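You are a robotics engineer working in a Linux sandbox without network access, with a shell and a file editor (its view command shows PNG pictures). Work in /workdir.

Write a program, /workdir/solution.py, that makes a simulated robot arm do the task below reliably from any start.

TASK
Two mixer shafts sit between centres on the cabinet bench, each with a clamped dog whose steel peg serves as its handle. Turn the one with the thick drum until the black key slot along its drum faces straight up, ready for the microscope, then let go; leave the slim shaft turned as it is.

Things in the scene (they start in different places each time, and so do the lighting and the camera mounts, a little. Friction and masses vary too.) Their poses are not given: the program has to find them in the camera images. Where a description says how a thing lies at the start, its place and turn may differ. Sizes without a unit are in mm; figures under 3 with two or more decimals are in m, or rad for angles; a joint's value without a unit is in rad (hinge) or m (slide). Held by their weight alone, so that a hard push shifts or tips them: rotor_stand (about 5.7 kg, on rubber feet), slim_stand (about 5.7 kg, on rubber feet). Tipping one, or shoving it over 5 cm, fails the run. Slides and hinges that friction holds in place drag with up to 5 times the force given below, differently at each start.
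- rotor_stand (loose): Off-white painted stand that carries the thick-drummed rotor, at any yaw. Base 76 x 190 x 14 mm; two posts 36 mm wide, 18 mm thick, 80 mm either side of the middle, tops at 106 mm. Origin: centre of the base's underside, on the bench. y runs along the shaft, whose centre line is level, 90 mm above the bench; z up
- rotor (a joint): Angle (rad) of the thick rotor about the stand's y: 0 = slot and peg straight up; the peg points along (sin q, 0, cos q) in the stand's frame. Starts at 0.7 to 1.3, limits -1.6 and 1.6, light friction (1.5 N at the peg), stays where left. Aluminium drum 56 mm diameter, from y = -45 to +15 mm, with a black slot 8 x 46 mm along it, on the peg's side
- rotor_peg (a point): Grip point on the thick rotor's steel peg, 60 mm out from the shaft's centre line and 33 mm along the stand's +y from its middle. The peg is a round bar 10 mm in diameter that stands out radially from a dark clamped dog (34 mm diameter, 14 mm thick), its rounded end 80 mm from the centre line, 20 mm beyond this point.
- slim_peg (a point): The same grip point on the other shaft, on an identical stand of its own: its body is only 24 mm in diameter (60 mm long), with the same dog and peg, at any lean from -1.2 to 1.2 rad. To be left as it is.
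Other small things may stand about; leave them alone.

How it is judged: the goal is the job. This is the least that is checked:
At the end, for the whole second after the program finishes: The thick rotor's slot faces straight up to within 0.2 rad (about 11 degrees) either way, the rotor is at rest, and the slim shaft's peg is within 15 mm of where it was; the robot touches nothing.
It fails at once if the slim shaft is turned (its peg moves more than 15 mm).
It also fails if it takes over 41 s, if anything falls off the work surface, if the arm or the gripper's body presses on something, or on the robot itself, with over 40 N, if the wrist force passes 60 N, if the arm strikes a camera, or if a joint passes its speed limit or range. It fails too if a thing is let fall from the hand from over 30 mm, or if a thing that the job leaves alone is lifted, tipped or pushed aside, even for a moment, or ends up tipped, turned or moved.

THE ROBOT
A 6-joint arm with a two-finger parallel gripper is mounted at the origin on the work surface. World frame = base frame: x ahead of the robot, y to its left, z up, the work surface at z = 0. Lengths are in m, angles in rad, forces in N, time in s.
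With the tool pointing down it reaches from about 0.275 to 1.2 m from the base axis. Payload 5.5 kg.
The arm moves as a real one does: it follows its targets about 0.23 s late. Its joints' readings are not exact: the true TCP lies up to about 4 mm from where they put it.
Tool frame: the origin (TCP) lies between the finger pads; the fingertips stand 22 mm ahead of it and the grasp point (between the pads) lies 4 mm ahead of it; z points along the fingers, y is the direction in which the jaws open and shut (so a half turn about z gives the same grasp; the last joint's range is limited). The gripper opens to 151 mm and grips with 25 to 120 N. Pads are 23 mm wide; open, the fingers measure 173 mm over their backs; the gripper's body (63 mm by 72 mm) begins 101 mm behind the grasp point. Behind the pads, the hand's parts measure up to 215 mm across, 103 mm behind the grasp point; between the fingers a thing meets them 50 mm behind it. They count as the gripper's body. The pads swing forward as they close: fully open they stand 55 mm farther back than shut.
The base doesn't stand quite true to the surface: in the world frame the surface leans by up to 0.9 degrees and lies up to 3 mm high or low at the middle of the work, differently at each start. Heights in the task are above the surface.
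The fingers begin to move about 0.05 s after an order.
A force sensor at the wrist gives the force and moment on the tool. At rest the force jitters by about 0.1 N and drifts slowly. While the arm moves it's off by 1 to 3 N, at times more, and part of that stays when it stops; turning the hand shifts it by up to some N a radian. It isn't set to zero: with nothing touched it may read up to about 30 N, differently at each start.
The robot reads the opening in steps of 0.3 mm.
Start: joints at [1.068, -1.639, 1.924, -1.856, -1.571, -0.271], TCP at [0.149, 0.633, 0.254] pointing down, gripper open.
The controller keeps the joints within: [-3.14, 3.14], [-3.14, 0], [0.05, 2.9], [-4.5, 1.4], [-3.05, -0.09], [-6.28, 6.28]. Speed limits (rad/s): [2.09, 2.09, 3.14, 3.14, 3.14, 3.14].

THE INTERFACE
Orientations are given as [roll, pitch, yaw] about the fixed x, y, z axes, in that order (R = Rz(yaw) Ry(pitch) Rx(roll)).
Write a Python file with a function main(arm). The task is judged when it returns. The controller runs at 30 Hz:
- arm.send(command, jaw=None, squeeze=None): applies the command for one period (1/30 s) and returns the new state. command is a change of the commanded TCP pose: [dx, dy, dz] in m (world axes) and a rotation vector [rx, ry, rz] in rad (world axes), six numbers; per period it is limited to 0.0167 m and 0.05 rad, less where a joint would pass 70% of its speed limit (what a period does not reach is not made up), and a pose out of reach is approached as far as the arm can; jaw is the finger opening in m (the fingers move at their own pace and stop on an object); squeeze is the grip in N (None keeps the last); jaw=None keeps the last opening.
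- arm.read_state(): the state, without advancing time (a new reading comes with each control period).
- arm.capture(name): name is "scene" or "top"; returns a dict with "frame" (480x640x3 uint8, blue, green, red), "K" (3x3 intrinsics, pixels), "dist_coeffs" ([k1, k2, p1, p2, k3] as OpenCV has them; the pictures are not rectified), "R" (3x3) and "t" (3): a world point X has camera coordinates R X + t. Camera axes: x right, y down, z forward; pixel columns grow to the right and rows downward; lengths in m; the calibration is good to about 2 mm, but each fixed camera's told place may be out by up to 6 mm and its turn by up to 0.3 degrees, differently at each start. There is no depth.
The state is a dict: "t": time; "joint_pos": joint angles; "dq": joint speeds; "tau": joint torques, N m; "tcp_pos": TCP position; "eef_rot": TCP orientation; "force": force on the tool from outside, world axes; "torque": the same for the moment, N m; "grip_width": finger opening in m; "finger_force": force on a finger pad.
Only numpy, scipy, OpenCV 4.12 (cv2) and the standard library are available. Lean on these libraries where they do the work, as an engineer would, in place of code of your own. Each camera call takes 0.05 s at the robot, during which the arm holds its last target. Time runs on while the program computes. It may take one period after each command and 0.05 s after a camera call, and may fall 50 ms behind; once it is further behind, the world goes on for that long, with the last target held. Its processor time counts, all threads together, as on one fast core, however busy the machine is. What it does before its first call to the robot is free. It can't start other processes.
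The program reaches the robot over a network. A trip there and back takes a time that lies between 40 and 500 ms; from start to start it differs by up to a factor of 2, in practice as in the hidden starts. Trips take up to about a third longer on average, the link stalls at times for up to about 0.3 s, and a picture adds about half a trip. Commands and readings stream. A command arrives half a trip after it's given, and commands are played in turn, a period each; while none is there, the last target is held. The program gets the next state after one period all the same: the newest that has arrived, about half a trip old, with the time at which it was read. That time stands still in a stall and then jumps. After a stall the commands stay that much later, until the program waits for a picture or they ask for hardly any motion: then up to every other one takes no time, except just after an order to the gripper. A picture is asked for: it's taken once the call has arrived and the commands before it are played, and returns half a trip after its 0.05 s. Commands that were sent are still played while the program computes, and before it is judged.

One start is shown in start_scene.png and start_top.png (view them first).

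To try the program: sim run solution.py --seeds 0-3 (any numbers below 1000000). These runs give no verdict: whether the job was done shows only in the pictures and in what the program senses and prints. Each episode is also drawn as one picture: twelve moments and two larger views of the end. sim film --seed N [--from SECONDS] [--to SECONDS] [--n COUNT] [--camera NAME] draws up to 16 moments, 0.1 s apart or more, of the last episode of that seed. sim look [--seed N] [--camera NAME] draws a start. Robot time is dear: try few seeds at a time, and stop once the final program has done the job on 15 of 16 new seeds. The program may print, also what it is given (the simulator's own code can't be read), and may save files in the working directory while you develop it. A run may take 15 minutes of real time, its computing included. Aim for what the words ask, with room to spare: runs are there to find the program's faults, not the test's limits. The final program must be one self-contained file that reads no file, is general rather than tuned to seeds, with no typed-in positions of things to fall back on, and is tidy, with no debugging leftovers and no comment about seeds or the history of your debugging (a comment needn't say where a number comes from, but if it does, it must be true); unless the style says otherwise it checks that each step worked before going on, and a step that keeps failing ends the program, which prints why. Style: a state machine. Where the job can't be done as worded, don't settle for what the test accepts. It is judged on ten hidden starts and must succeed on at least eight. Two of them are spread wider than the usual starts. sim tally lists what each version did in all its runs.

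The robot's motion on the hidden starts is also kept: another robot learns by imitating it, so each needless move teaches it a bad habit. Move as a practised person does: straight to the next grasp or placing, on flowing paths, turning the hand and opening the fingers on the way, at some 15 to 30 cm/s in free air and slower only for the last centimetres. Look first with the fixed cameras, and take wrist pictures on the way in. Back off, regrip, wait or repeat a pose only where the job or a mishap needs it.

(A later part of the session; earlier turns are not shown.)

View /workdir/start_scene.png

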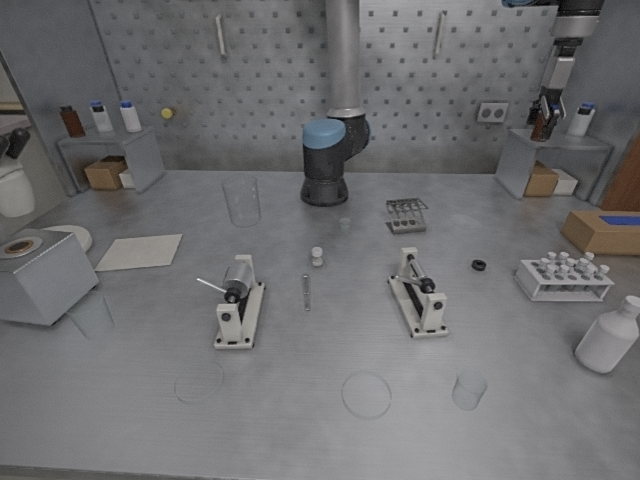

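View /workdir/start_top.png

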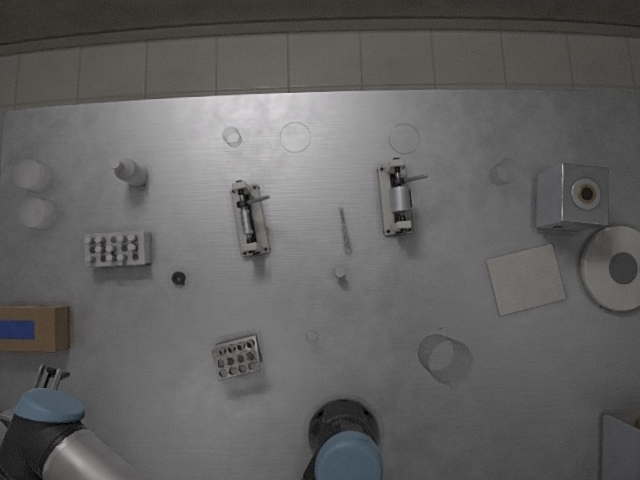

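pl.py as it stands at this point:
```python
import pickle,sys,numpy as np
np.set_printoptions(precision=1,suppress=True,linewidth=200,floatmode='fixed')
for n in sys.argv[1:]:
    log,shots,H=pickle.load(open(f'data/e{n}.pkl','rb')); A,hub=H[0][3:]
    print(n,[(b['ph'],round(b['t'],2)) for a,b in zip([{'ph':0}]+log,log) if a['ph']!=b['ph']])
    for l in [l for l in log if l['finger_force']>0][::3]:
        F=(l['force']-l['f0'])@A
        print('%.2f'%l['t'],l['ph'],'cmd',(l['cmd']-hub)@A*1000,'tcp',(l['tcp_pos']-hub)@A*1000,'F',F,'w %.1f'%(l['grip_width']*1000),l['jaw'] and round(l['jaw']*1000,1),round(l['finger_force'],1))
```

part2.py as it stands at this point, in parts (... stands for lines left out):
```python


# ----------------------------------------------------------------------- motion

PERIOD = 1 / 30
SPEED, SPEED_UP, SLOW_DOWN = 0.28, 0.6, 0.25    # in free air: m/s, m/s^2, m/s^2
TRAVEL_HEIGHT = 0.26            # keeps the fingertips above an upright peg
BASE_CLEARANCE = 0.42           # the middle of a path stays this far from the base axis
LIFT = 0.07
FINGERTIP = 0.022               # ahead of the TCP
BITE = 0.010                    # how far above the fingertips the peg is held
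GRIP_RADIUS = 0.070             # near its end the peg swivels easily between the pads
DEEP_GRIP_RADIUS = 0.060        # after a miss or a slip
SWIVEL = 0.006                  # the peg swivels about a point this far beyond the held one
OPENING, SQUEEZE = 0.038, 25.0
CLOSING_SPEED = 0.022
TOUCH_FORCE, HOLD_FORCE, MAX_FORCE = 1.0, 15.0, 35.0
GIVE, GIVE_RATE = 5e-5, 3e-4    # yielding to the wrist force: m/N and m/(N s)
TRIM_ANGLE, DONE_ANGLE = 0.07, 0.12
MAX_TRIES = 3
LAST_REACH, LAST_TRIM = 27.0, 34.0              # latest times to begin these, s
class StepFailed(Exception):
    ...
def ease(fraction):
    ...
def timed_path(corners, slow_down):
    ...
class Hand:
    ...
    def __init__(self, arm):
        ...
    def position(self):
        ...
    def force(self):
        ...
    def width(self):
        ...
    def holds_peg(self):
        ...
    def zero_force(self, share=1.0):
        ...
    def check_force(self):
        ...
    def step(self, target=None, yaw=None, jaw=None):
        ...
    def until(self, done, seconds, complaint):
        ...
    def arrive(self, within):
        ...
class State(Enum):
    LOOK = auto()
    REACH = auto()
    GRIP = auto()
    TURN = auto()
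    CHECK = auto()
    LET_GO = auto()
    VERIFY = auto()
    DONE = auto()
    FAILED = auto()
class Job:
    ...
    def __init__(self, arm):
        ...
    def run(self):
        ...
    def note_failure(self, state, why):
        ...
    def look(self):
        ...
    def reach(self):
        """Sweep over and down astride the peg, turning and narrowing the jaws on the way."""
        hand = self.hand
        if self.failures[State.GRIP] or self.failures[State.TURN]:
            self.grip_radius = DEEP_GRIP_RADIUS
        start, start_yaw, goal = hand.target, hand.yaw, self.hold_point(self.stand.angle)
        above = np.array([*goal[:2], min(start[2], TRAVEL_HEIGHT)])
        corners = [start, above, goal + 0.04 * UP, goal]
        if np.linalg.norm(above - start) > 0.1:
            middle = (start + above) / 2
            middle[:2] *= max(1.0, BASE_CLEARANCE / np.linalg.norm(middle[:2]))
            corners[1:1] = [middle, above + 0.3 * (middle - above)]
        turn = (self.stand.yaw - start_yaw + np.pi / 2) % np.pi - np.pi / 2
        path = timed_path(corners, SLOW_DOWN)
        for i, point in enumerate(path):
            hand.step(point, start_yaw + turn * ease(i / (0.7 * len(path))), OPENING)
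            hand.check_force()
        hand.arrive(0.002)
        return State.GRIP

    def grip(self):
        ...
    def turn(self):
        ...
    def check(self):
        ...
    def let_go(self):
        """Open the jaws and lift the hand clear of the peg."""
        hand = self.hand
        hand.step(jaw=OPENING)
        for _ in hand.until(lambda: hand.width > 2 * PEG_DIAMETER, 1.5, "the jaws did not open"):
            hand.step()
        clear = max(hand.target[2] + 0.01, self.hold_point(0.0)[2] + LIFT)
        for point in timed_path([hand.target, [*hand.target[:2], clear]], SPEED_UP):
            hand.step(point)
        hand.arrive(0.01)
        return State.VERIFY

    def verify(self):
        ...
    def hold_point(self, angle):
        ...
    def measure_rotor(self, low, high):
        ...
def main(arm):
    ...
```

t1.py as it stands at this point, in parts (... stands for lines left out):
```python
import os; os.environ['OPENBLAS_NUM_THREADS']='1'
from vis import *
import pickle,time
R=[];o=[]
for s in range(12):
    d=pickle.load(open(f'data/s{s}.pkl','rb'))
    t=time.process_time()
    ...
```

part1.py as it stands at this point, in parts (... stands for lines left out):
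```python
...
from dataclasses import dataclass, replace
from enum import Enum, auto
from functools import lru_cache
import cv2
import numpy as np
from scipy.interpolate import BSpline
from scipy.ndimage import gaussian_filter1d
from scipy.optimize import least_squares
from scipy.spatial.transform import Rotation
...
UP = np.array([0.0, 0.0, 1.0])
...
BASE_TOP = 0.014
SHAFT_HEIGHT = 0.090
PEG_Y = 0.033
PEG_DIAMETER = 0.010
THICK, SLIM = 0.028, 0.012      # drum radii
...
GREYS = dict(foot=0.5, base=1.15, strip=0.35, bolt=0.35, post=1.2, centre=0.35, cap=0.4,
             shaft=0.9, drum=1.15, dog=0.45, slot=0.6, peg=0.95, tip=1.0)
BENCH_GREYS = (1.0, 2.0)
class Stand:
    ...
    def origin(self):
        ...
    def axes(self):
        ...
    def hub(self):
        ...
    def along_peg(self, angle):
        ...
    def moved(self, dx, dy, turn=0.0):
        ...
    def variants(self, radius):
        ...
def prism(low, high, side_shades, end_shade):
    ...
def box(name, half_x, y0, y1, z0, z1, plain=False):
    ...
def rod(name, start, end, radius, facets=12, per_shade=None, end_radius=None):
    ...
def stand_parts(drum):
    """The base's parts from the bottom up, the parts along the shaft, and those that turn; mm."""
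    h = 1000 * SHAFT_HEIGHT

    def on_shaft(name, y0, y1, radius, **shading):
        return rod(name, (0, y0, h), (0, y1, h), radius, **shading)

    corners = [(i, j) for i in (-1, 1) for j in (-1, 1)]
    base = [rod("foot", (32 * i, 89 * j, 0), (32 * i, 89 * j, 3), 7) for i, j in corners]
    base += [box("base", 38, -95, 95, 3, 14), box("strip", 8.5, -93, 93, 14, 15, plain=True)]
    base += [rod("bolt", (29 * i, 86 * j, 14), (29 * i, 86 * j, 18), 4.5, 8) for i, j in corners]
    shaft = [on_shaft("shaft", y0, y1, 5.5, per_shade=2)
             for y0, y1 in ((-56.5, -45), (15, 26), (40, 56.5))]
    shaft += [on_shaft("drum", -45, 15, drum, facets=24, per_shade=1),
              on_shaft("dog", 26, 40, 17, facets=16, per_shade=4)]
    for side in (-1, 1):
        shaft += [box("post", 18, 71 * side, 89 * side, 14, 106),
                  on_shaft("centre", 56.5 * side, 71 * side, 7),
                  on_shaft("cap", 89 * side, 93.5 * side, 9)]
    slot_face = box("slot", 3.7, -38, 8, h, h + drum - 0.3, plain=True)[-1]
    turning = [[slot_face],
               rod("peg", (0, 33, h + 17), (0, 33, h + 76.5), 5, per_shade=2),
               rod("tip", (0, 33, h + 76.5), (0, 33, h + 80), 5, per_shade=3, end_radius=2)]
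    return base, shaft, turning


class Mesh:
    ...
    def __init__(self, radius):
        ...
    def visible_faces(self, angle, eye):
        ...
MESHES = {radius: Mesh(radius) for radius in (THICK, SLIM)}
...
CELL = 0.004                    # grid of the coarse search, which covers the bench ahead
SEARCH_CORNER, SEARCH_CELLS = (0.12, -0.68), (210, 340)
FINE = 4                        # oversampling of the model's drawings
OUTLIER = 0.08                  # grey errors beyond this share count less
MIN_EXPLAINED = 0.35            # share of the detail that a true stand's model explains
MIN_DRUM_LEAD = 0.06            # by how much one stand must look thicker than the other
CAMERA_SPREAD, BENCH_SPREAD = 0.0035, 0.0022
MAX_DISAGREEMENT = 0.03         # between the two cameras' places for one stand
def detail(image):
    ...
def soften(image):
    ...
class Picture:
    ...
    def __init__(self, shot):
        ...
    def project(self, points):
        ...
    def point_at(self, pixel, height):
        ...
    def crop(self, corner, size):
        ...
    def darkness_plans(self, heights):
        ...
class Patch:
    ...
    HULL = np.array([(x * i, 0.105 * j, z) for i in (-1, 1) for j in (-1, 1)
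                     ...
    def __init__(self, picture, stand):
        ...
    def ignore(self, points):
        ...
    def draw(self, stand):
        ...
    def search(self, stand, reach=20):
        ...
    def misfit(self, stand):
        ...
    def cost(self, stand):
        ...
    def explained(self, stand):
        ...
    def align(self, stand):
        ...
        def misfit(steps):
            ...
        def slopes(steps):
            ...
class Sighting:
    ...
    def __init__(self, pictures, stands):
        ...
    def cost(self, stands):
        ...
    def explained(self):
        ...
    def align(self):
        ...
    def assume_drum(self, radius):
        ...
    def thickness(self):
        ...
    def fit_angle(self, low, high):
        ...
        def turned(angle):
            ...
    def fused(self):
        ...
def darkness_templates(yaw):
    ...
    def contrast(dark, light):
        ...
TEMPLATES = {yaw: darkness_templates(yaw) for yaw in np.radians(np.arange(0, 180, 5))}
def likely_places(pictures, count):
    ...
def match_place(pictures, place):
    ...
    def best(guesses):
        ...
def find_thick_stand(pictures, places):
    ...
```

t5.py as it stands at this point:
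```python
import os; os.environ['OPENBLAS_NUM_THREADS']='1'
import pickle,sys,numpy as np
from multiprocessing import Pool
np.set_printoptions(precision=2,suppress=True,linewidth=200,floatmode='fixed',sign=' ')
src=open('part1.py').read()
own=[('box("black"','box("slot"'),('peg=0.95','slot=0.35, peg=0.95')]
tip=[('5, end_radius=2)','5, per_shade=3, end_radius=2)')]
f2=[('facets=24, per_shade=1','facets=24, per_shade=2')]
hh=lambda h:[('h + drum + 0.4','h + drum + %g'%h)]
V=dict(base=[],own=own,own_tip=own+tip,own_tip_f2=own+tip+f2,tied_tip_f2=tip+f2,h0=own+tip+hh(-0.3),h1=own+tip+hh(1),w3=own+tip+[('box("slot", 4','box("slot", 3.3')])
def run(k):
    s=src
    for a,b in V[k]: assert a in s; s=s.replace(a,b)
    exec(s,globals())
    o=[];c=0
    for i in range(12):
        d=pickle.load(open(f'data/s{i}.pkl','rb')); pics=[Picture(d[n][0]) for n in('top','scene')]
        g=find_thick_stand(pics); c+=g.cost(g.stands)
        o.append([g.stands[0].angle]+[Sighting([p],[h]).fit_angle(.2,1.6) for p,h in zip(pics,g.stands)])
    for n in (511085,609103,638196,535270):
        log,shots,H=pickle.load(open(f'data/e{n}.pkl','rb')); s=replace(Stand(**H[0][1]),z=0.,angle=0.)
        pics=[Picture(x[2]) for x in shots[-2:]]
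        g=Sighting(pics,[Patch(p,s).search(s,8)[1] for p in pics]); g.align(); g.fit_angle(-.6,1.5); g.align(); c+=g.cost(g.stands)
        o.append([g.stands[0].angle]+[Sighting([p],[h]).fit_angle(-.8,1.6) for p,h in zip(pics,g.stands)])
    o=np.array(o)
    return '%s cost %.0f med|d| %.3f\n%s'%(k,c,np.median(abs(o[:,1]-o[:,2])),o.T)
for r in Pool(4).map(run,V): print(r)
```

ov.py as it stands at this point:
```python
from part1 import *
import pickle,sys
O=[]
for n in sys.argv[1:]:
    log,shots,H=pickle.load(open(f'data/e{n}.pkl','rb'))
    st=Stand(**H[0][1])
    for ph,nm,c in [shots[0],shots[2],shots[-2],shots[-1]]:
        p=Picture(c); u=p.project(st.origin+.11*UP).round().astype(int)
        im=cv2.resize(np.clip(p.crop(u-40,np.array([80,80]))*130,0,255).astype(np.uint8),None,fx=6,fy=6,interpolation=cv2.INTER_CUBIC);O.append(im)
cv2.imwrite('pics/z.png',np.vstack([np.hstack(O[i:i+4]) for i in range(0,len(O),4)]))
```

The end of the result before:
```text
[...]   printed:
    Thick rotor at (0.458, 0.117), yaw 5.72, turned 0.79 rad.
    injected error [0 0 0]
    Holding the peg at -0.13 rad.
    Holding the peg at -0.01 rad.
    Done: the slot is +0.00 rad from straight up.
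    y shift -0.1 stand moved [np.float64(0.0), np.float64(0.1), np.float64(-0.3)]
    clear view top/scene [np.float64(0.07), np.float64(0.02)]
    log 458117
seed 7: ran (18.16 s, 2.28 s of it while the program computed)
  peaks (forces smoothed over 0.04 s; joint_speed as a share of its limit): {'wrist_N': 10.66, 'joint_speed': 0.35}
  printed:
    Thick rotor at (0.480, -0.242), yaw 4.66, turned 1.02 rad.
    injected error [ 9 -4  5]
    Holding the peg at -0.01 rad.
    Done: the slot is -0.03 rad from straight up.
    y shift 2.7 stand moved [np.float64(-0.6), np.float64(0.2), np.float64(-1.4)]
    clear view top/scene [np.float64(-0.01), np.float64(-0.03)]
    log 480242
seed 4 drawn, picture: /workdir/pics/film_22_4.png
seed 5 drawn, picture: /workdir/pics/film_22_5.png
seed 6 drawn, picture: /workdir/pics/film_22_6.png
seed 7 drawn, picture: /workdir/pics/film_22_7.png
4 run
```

```bash
cd /workdir; python3 pl.py 458117 479097 | cut -c1-110; python3 ov.py 581269 479097 458117 480242
cat part1.py part2.py logw.py > dev.py
cat >> dev.py <<'E'
FINAL=False
def PERTURB(j):
    true=j.stand
    if true.y>0:
        print('forced miss'); j.stand=true.moved(*(true.axes[:2,0]*.03)); f=j.let_go
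        def g():
            j.let_go=f; r=f(); j.stand=true; return r
        j.let_go=g
    else:
        print('forced short turn'); f=j.turn
        def g():
            j.turn=f; f(); j.stand=replace(j.stand,angle=-.25); f(); return State.LET_GO
        j.turn=g
E
sim run dev.py --seeds 8-9
```

View /workdir/pics/z.png

```text
458117 [('reach', 1.38), ('grip', 4.95), ('turn', 6.45), ('let_go', 10.03)]
6.32 grip cmd [49.7 -0.0 61.3] tcp [49.7  0.0 61.3] F [ 0.0 -0.3  0.0] w 10.2 7.2 0.2
6.42 grip cmd [49.7 -0.0 61.3] tcp [49.8 -0.0 61.4] F [ 0.1 -1.1  2.9] w 8.3 0.0 19.6
6.52 turn cmd [49.5 -0.1 61.6] tcp [49.8 -0.0 61.4] F [-0.2 -1.5  2.4] w 7.7 None 25.2
6.62 turn cmd [48.7 -0.2 62.5] tcp [49.8 -0.1 61.4] F [ 0.0 -1.3  1.7] w 7.7 None 25.1
6.72 turn cmd [47.3 -0.2 63.8] tcp [49.7 -0.1 61.6] F [ 1.7  0.4 -1.3] w 7.7 None 24.8
6.83 turn cmd [45.4 -0.1 65.5] tcp [49.1 -0.1 62.0] F [ 2.3  1.7 -2.9] w 7.7 None 24.8
6.92 turn cmd [43.0  0.0 67.4] tcp [48.2 -0.1 62.9] F [ 3.2  2.6 -5.1] w 7.7 None 24.9
7.02 turn cmd [40.2  0.1 69.4] tcp [46.9 -0.1 64.0] F [ 3.9  2.4 -6.2] w 7.7 None 25.0
7.10 turn cmd [36.9  0.2 71.5] tcp [45.4 -0.1 65.3] F [ 3.5  1.7 -6.1] w 7.7 None 25.0
7.22 turn cmd [33.4  0.2 73.6] tcp [42.5 -0.0 67.6] F [ 4.2  1.1 -6.6] w 7.7 None 25.0
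7.32 turn cmd [29.5  0.2 75.6] tcp [39.9  0.0 69.4] F [ 3.6  1.2 -5.2] w 7.7 None 24.9
7.42 turn cmd [25.5  0.2 77.4] tcp [36.5  0.0 71.6] F [ 4.3  1.2 -5.2] w 7.7 None 24.9
7.53 turn cmd [21.3  0.2 78.9] tcp [32.9  0.1 73.6] F [ 4.6 -0.5 -6.6] w 7.7 None 24.9
7.62 turn cmd [17.2  0.2 80.2] tcp [29.1  0.1 75.5] F [ 4.8  0.6 -6.7] w 7.7 None 24.9
7.72 turn cmd [13.1  0.2 81.2] tcp [25.2  0.1 77.2] F [ 4.9  0.3 -5.3] w 7.7 None 24.9
7.82 turn cmd [ 9.2  0.2 81.9] tcp [21.4  0.1 78.5] F [ 4.6  0.5 -6.3] w 7.7 None 24.9
7.92 turn cmd [ 5.5  0.3 82.3] tcp [17.0  0.1 79.9] F [ 5.5  0.5 -6.1] w 7.7 None 24.9
8.03 turn cmd [ 2.3  0.2 82.5] tcp [13.1  0.1 80.9] F [ 5.0  0.2 -6.6] w 7.7 None 24.9
8.12 turn cmd [-0.4  0.2 82.5] tcp [ 9.3  0.1 81.5] F [ 4.7 -0.0 -6.0] w 7.7 None 24.9
8.21 turn cmd [-2.5  0.2 82.5] tcp [ 6.3  0.1 81.9] F [ 5.4  0.3 -5.9] w 7.7 None 24.9
8.32 turn cmd [-4.0  0.3 82.3] tcp [ 2.7  0.1 82.3] F [ 5.5  0.4 -5.3] w 7.7 None 24.9
8.42 turn cmd [-4.7  0.3 82.2] tcp [ 0.4  0.1 82.4] F [ 5.6  0.8 -5.3] w 7.7 None 24.9
8.53 turn cmd [-4.7  0.3 82.1] tcp [-1.7  0.2 82.4] F [ 5.6  0.2 -4.2] w 7.7 None 25.0
8.90 turn cmd [-4.6  0.3 82.0] tcp [-4.1  0.2 82.4] F [ 5.8 -0.6 -2.4] w 7.7 None 25.2
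9.01 turn cmd [-3.7  0.3 82.0] tcp [-4.2  0.2 82.3] F [ 5.8 -0.4 -1.9] w 7.7 None 25.2
9.10 turn cmd [-2.3  0.2 82.1] tcp [-4.1  0.2 82.3] F [ 4.4 -0.9 -0.3] w 7.7 None 25.4
9.21 turn cmd [-0.7  0.2 82.4] tcp [-3.7  0.2 82.3] F [ 1.9 -1.9  2.2] w 7.7 None 25.8
9.30 turn cmd [ 1.1  0.1 82.6] tcp [-2.9  0.2 82.3] F [ 1.3 -1.5  2.6] w 7.7 None 25.8
9.40 turn cmd [ 2.7  0.1 82.7] tcp [-1.9  0.2 82.4] F [ 0.2 -1.0  1.5] w 7.7 None 25.7
9.49 turn cmd [ 4.1  0.1 82.8] tcp [-0.7  0.1 82.4] F [-1.5 -0.1  0.7] w 7.7 None 25.6
9.61 turn cmd [ 4.9  0.1 82.8] tcp [ 0.9  0.1 82.4] F [-3.0  0.6  0.7] w 7.7 None 25.6
9.70 turn cmd [ 5.1  0.1 82.8] tcp [ 2.0  0.1 82.4] F [-4.5  0.9  0.2] w 7.7 None 25.6
10.06 let_go cmd [ 5.1  0.1 82.8] tcp [ 4.2  0.1 82.3] F [-6.3  1.0  0.1] w 7.7 None 25.6
479097 [('reach', 1.66), ('grip', 6.21), ('turn', 7.71), ('let_go', 11.1)]
6.88 grip cmd [58.8 -8.0 24.4] tcp [58.8 -7.9 24.4] F [-0.4  3.7  0.5] w 25.2 22.6 1.8
6.97 grip cmd [58.8 -4.2 24.4] tcp [58.9 -7.4 24.7] F [-0.8 10.8 -0.4] w 23.3 24.5 5.3
7.08 grip cmd [58.8 -0.3 24.4] tcp [58.8 -7.5 24.5] F [-0.3  1.6  1.0] w 24.6 24.3 1.2
7.67 grip cmd [58.8 -0.3 24.4] tcp [58.9 -0.1 24.5] F [-1.8  1.4  2.9] w 7.7 0.0 25.7
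7.78 turn cmd [58.7 -0.2 24.7] tcp [58.9 -0.1 24.6] F [-1.2  1.5  3.0] w 7.7 None 25.8
7.88 turn cmd [58.4 -0.2 25.6] tcp [58.9 -0.1 24.6] F [-0.9  1.2  2.6] w 7.7 None 25.8
7.97 turn cmd [58.0 -0.1 27.1] tcp [58.8 -0.1 24.7] F [ 0.7  2.1 -1.2] w 7.7 None 25.3
8.07 turn cmd [57.4  0.0 29.2] tcp [58.6 -0.1 25.1] F [ 3.1  3.5 -5.9] w 7.7 None 24.9
8.10 turn cmd [56.6  0.1 31.6] tcp [58.5 -0.1 25.3] F [ 2.9  3.4 -6.3] w 7.7 None 24.9
8.28 turn cmd [55.5  0.1 34.5] tcp [57.8 -0.0 27.4] F [ 3.6  3.7 -9.5] w 7.7 None 25.0
8.38 turn cmd [54.1  0.2 37.7] tcp [57.4 -0.1 28.6] F [  4.5   2.9 -10.1] w 7.7 None 25.1
8.47 turn cmd [52.5  0.3 41.1] tcp [56.9 -0.1 29.9] F [ 3.7  3.0 -9.5] w 7.7 None 25.0
8.57 turn cmd [50.4  0.4 44.7] tcp [56.1 -0.1 32.0] F [ 3.0  3.1 -9.9] w 7.7 None 25.0
8.68 turn cmd [47.9  0.4 48.4] tcp [54.8 -0.1 34.9] F [  3.0   1.9 -10.3] w 7.7 None 25.0
8.78 turn cmd [45.2  0.5 52.1] tcp [53.3 -0.1 37.9] F [  2.9   1.7 -10.2] w 7.7 None 25.0
8.86 turn cmd [42.0  0.5 55.8] tcp [51.8 -0.1 40.6] F [  2.4   0.3 -10.7] w 7.7 None 25.1
8.96 turn cmd [38.5  0.4 59.3] tcp [49.6 -0.1 44.0] F [  1.9   0.1 -10.5] w 7.7 None 25.1
9.07 turn cmd [34.7  0.4 62.6] tcp [46.9 -0.1 47.9] F [  2.1  -0.9 -11.6] w 7.7 None 25.1
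9.18 turn cmd [30.6  0.4 65.7] tcp [43.8 -0.1 51.8] F [  1.9  -0.9 -11.1] w 7.7 None 25.1
9.27 turn cmd [26.3  0.3 68.5] tcp [40.9 -0.1 55.0] F [  2.0  -1.1 -11.8] w 7.7 None 25.1
9.28 turn cmd [21.9  0.3 71.0] tcp [40.3 -0.1 55.6] F [  2.0  -1.5 -12.2] w 7.7 None 25.1
9.46 turn cmd [17.5  0.3 73.2] tcp [33.9 -0.2 61.4] F [  1.8  -0.9 -13.0] w 7.7 None 25.1
9.57 turn cmd [13.0  0.2 74.9] tcp [29.4 -0.2 64.9] F [  3.0  -1.7 -13.1] w 7.7 None 25.1
9.66 turn cmd [ 8.6  0.2 76.3] tcp [26.1 -0.3 67.0] F [  3.6  -1.0 -12.3] w 7.3 None 25.1
9.76 turn cmd [ 4.3  0.2 77.3] tcp [22.0 -0.3 69.4] F [  3.8  -0.5 -12.5] w 7.3 None 25.1
9.87 turn cmd [ 0.3  0.2 78.0] tcp [17.3 -0.3 71.7] F [  3.8  -1.1 -12.9] w 7.3 None 25.1
9.97 turn cmd [-3.5  0.1 78.4] tcp [12.6 -0.4 73.6] F [  4.7  -1.4 -12.6] w 7.3 None 25.2
10.07 turn cmd [-6.9  0.1 78.6] tcp [ 8.4 -0.4 75.1] F [  5.6  -2.1 -12.9] w 7.3 None 25.1
10.17 turn cmd [-9.9  0.0 78.6] tcp [ 4.7 -0.4 76.1] F [  5.8  -1.9 -12.1] w 7.3 None 25.1
10.28 turn cmd [-12.4  -0.1  78.5] tcp [ 0.5 -0.4 77.0] F [  7.3  -2.4 -12.6] w 7.3 None 25.1
10.38 turn cmd [-14.3  -0.1  78.3] tcp [-3.1 -0.4 77.5] F [  7.4  -2.6 -11.2] w 7.3 None 25.1
10.46 turn cmd [-15.7  -0.2  78.1] tcp [-5.8 -0.4 77.8] F [  6.8  -2.2 -10.3] w 7.3 None 25.1
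10.57 turn cmd [-16.5  -0.3  77.8] tcp [-9.2 -0.4 78.1] F [ 8.1 -2.1 -9.0] w 7.3 None 25.2
10.68 turn cmd [-16.7  -0.3  77.7] tcp [-11.5  -0.5  78.1] F [ 8.4 -2.1 -8.1] w 7.3 None 25.3
10.78 turn cmd [-16.7  -0.3  77.7] tcp [-13.3  -0.5  78.0] F [ 9.0 -1.8 -6.8] w 7.3 None 25.4
11.14 let_go cmd [-16.7  -0.3  77.7] tcp [-15.8  -0.5  77.9] F [ 8.7 -1.9 -3.7] w 7.3 None 25.6
seed 8: ran (19.3 s, 1.56 s of it while the program computed)
  peaks (forces smoothed over 0.04 s; joint_speed as a share of its limit): {'wrist_N': 1.92, 'joint_speed': 0.24}
  printed:
    Thick rotor at (0.466, 0.258), yaw 1.56, turned 1.00 rad.
    forced miss
    GRIP failed: the jaws closed on nothing.
    VERIFY failed: the slot is still +1.01 rad off.
    GRIP failed: the jaws closed on nothing.
    VERIFY failed: the slot is still +1.01 rad off.
    GRIP failed: the jaws closed on nothing.
    VERIFY failed: the slot is still +1.01 rad off.
    Gave up, out of tries or time. VERIFY failed: the slot is still +1.01 rad off.
    y shift 0.0 stand moved [np.float64(-0.4), np.float64(0.1), np.float64(0.3)]
    log 466258
seed 9: ran (12.88 s, 1.44 s of it while the program computed)
  peaks (forces smoothed over 0.04 s; joint_speed as a share of its limit): {'wrist_N': 12.01, 'joint_speed': 0.34}
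  printed:
    Thick rotor at (0.494, -0.100), yaw 1.45, turned 0.98 rad.
    forced short turn
    Holding the peg at -0.01 rad.
    Done: the slot is -0.02 rad from straight up.
    y shift 4.3 stand moved [np.float64(-0.2), np.float64(-0.1), np.float64(-0.1)]
    log 494100
seed 8 drawn, picture: /workdir/pics/film_24_8.png
seed 9 drawn, picture: /workdir/pics/film_24_9.png
2 run
```

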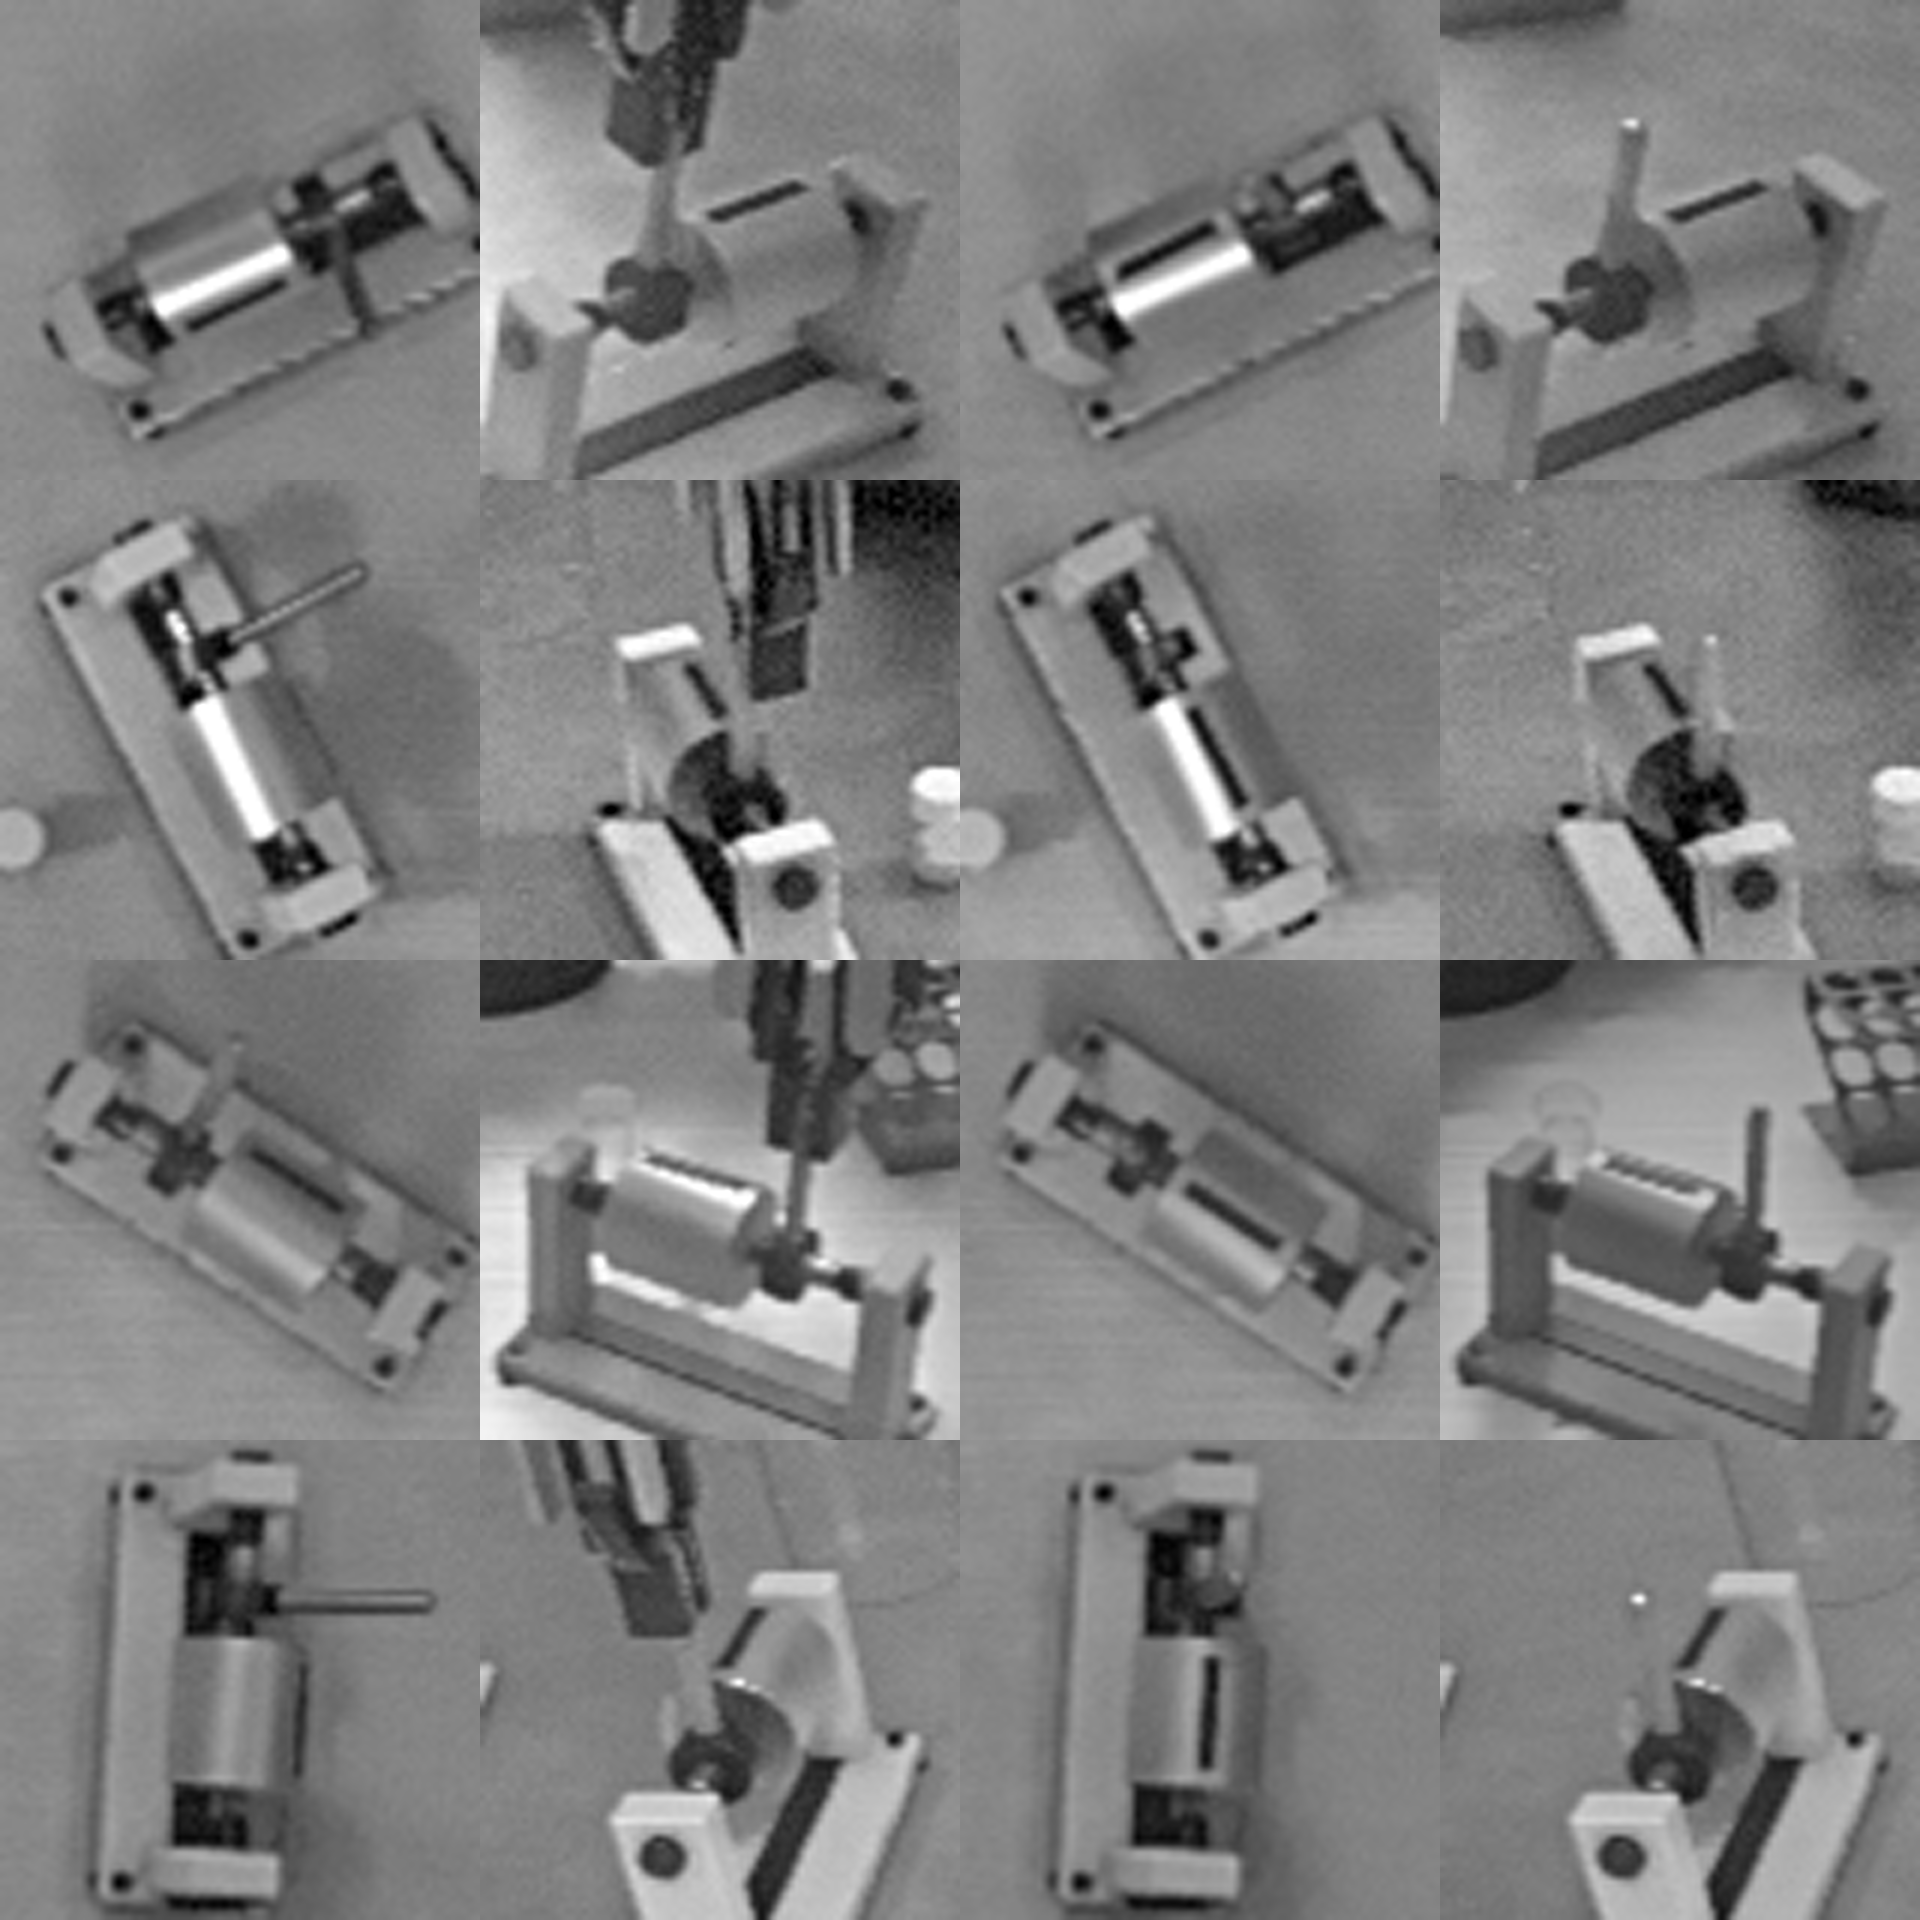

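```bash
cd /workdir; python3 - <<'E'
def R(a,b):
    global s
    assert a in s,a
    s=s.replace(a,b)
s=open('part2.py').read()
R("SWIVEL = 0.006                  # the peg swivels about a point this far","SWIVEL = 0.004                  # the peg swivels about a point roughly this far")
R("TRAVEL_HEIGHT = 0.26","TRAVEL_HEIGHT = 0.25");R("LIFT = 0.07\n","")
R("min(start[2], TRAVEL_HEIGHT)","TRAVEL_HEIGHT");R("self.hold_point(0.0)[2] + LIFT","TRAVEL_HEIGHT")
R("# the middle of a path stays this far from the base axis","# a path that would pass nearer the base axis bows outward")
open('part2.py','w').write(s)
E
cat part1.py part2.py > solution.py; cat solution.py logw.py > dev.py
cat >> dev.py <<'E'
FINAL=False
T={}
def PERTURB(j):
    T['true']=j.stand; j.stand=j.stand.moved(*(j.stand.axes[:2,0]*.03)); print('forced miss')
_lg,_ck=Job.let_go,Job.check
def lg(j):
    r=_lg(j)
    if 'true' in T: j.stand=T.pop('true')
    return r
def ck(j):
    if 'short' in T: return _ck(j)
    T['short']=1; _ck(j); print('forced off'); j.stand=replace(j.stand,angle=j.stand.angle-.25); j.turn(); return State.LET_GO
Job.let_go,Job.check=lg,ck
E
sim run dev.py --seeds 11
python3 - <<'E'
from solution import *
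for g in ([.5,-.3,.121],[.4,.25,.121],[.3,-.35,.121]):
    goal=np.array(g);start=np.array([.149,.633,.254]);above=np.array([*goal[:2],.25]);m=(start+above)/2;m[:2]*=max(1,.42/np.linalg.norm(m[:2]))
    p=timed_path([start,m,above+.3*(m-above),above,goal+.04*UP,goal],.25);d=np.linalg.norm(p[:,:2]-goal[:2],axis=1)
    print([round(np.interp(x,d[::-1],p[::-1,2])-.022,3) for x in(.003,.01,.03,.06,.1,.15)],np.linalg.norm(p[:,:2],axis=1).min(),np.abs(np.diff(p,2,axis=0)).max()*900)
E
```

```text
seed 11: ran (24.57 s, 1.87 s of it while the program computed)
  peaks (forces smoothed over 0.04 s; joint_speed as a share of its limit): {'wrist_N': 15.67, 'joint_speed': 0.36}
  printed:
    Thick rotor at (0.391, 0.269), yaw 3.58, turned 1.06 rad.
    forced miss
    GRIP failed: the jaws closed on nothing.
    VERIFY failed: the slot is still +1.06 rad off.
    Holding the peg at +0.16 rad.
    forced off
    VERIFY failed: the slot is still +0.20 rad off.
    Holding the peg at +0.04 rad.
    Done: the slot is +0.05 rad from straight up.
    y shift -0.0 stand moved [np.float64(0.0), np.float64(0.1), np.float64(-2.2)]
    log 391269
seed 11 drawn, picture: /workdir/pics/film_25_11.png
1 run
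[np.float64(0.158), np.float64(0.184), np.float64(0.209), np.float64(0.221), np.float64(0.227), np.float64(0.228)] 0.3992838497935999 0.8759834494623031
[np.float64(0.174), np.float64(0.202), np.float64(0.223), np.float64(0.228), np.float64(0.229), np.float64(0.229)] 0.47159131196071497 1.3793080258515418
[np.float64(0.156), np.float64(0.181), np.float64(0.207), np.float64(0.22), np.float64(0.226), np.float64(0.228)] 0.3303753474700648 0.9970751690883906
```

```bash
cd /workdir; sim run solution.py --seeds 100-105
```

```text
seed 100: ran (22.96 s, 1.93 s of it while the program computed)
  peaks (forces smoothed over 0.04 s; joint_speed as a share of its limit): {'wrist_N': 12.36, 'joint_speed': 0.28}
  printed:
    Thick rotor at (0.491, 0.246), yaw 3.23, turned 0.79 rad.
    Holding the peg at +0.09 rad.
    Holding the peg at +0.04 rad.
    VERIFY failed: the slot is still +0.17 rad off.
    GRIP failed: the jaws closed on nothing.
    VERIFY failed: the slot is still +0.17 rad off.
    TURN failed: the peg slipped out.
    VERIFY failed: the slot is still -0.17 rad off.
    Gave up, out of tries or time. VERIFY failed: the slot is still -0.17 rad off.
seed 101: ran (14.97 s, 1.76 s of it while the program computed)
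  peaks (forces smoothed over 0.04 s; joint_speed as a share of its limit): {'wrist_N': 7.2, 'joint_speed': 0.32}
  printed:
    Thick rotor at (0.566, -0.269), yaw 0.06, turned 0.81 rad.
    Holding the peg at -0.12 rad.
    Holding the peg at +0.03 rad.
    Done: the slot is +0.03 rad from straight up.
seed 102: ran (14.52 s, 1.81 s of it while the program computed)
  peaks (forces smoothed over 0.04 s; joint_speed as a share of its limit): {'wrist_N': 10.65, 'joint_speed': 0.29}
  printed:
    Thick rotor at (0.634, 0.180), yaw 5.20, turned 0.90 rad.
    Holding the peg at -0.04 rad.
    Done: the slot is -0.05 rad from straight up.
seed 103: ran (14.76 s, 1.89 s of it while the program computed)
  peaks (forces smoothed over 0.04 s; joint_speed as a share of its limit): {'wrist_N': 14.02, 'joint_speed': 0.34}
  printed:
    Thick rotor at (0.562, -0.212), yaw 1.96, turned 0.89 rad.
    Holding the peg at +0.10 rad.
    Holding the peg at +0.01 rad.
    Done: the slot is +0.01 rad from straight up.
seed 104: ran (13.06 s, 1.46 s of it while the program computed)
  peaks (forces smoothed over 0.04 s; joint_speed as a share of its limit): {'wrist_N': 10.1, 'joint_speed': 0.28}
  printed:
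    Thick rotor at (0.462, 0.253), yaw 4.50, turned 1.19 rad.
    Holding the peg at -0.05 rad.
    Done: the slot is -0.02 rad from straight up.
seed 105: ran (22.41 s, 2.02 s of it while the program computed)
  peaks (forces smoothed over 0.04 s; joint_speed as a share of its limit): {'wrist_N': 11.43, 'joint_speed': 0.23}
  printed:
    Thick rotor at (0.605, 0.171), yaw 0.25, turned 0.93 rad.
    Holding the peg at -0.06 rad.
    VERIFY failed: the slot is still +0.69 rad off.
    GRIP failed: the jaws closed on nothing.
    VERIFY failed: the slot is still +0.69 rad off.
    GRIP failed: the jaws closed on nothing.
    VERIFY failed: the slot is still +0.69 rad off.
    Gave up, out of tries or time. VERIFY failed: the slot is still +0.69 rad off.
seed 100 drawn, picture: /workdir/pics/film_31_100.png
seed 101 drawn, picture: /workdir/pics/film_31_101.png
seed 102 drawn, picture: /workdir/pics/film_31_102.png
seed 103 drawn, picture: /workdir/pics/film_31_103.png
seed 104 drawn, picture: /workdir/pics/film_31_104.png
seed 105 drawn, picture: /workdir/pics/film_31_105.png
6 run
```

View /workdir/pics/film_31_100.png

View /workdir/pics/film_31_105.png

```bash
cd /workdir; cat solution.py logw.py > dev.py; echo "LAST_REACH=0" >> dev.py; sim run dev.py --seeds 100,105
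```

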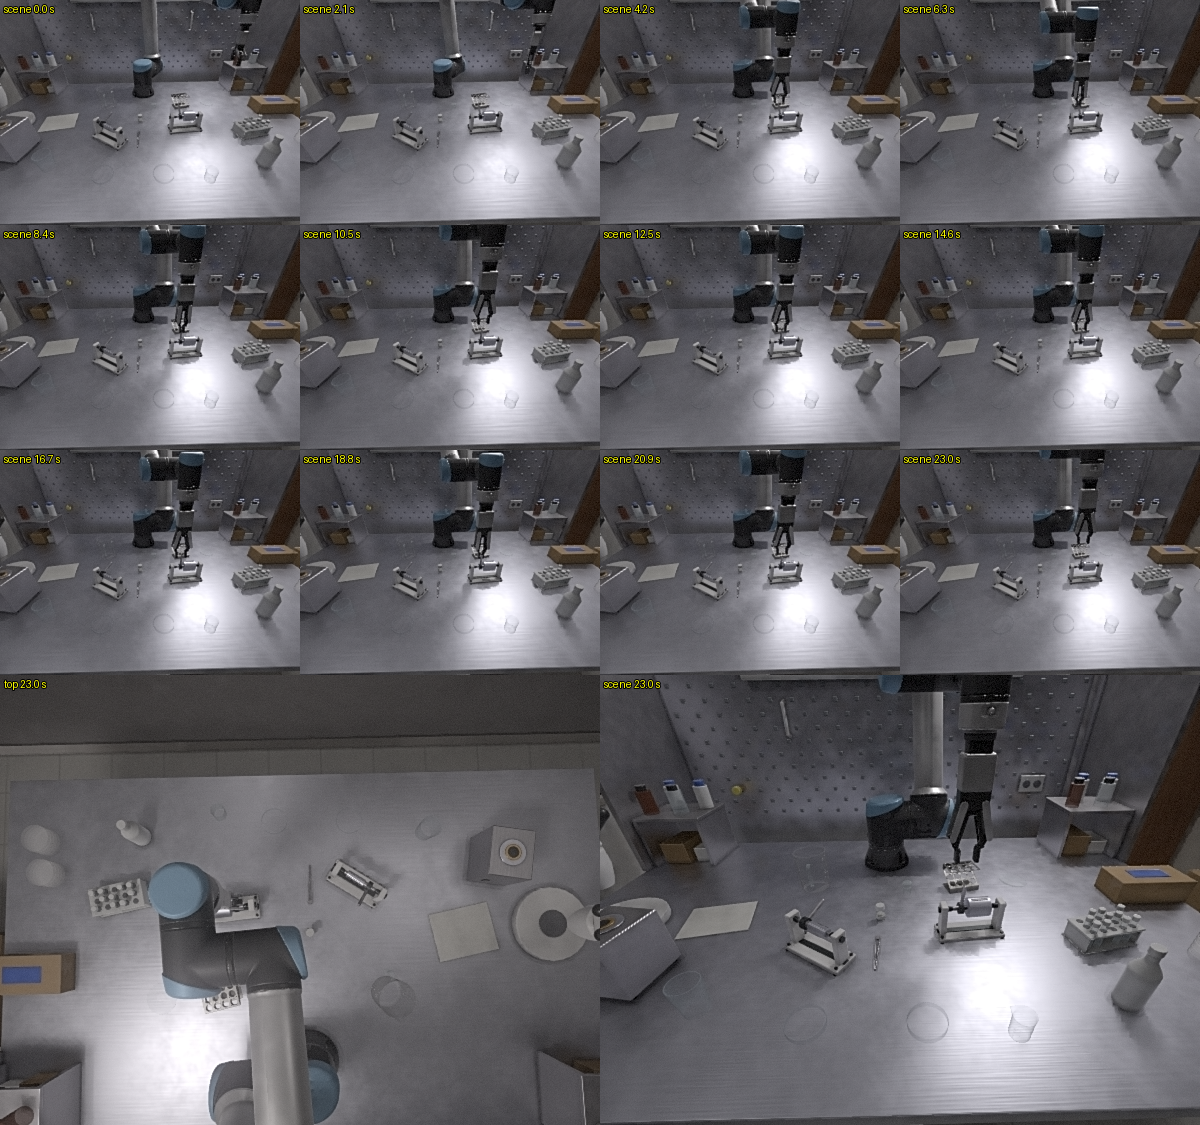

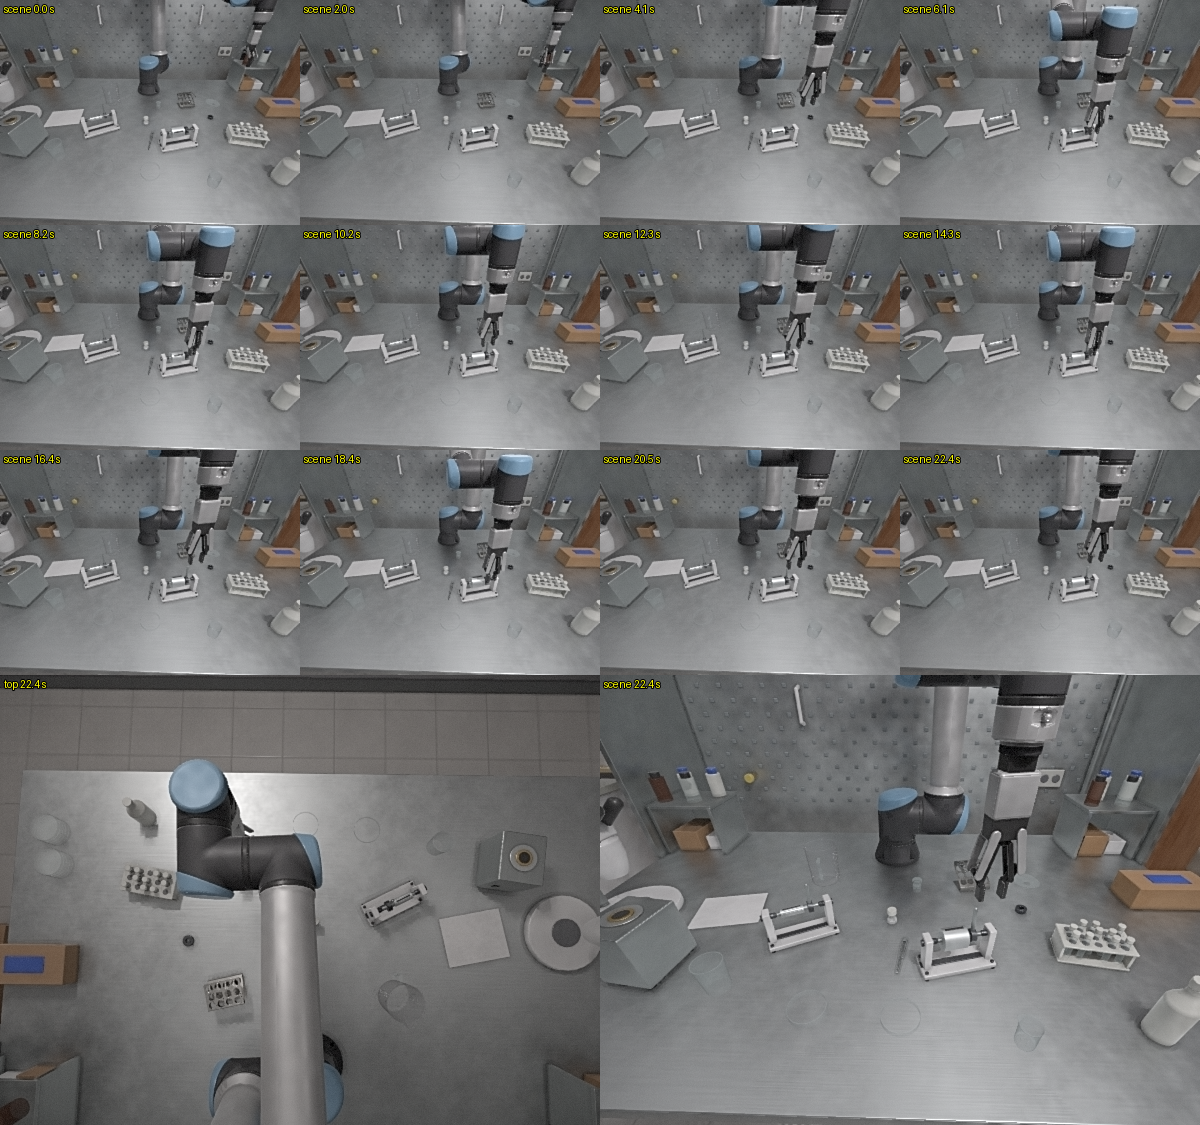

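```text
seed 100: ran (17.43 s, 2.85 s of it while the program computed)
  peaks (forces smoothed over 0.04 s; joint_speed as a share of its limit): {'wrist_N': 12.28, 'joint_speed': 0.28}
  printed:
    Thick rotor at (0.491, 0.246), yaw 3.23, turned 0.79 rad.
    Holding the peg at +0.19 rad.
    Holding the peg at -0.08 rad.
    Holding the peg at -0.03 rad.
    Done: the slot is -0.02 rad from straight up.
    y shift -0.3 stand moved [np.float64(0.4), np.float64(0.2), np.float64(0.7)]
    clear view top/scene [np.float64(-0.12), np.float64(-0.02)]
    log 491246
seed 105: ran (16.82 s, 2.75 s of it while the program computed)
  peaks (forces smoothed over 0.04 s; joint_speed as a share of its limit): {'wrist_N': 11.39, 'joint_speed': 0.23}
  printed:
    Thick rotor at (0.605, 0.171), yaw 0.25, turned 0.93 rad.
    Holding the peg at -0.06 rad.
    VERIFY failed: the slot is still +0.69 rad off.
    Gave up, out of tries or time. VERIFY failed: the slot is still +0.69 rad off.
    y shift -3.2 stand moved [np.float64(-0.0), np.float64(-0.0), np.float64(0.0)]
    clear view top/scene [np.float64(0.0), np.float64(0.69)]
    log 605171
seed 100 drawn, picture: /workdir/pics/film_33_100.png
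seed 105 drawn, picture: /workdir/pics/film_33_105.png
2 run
```

View /workdir/pics/z.png

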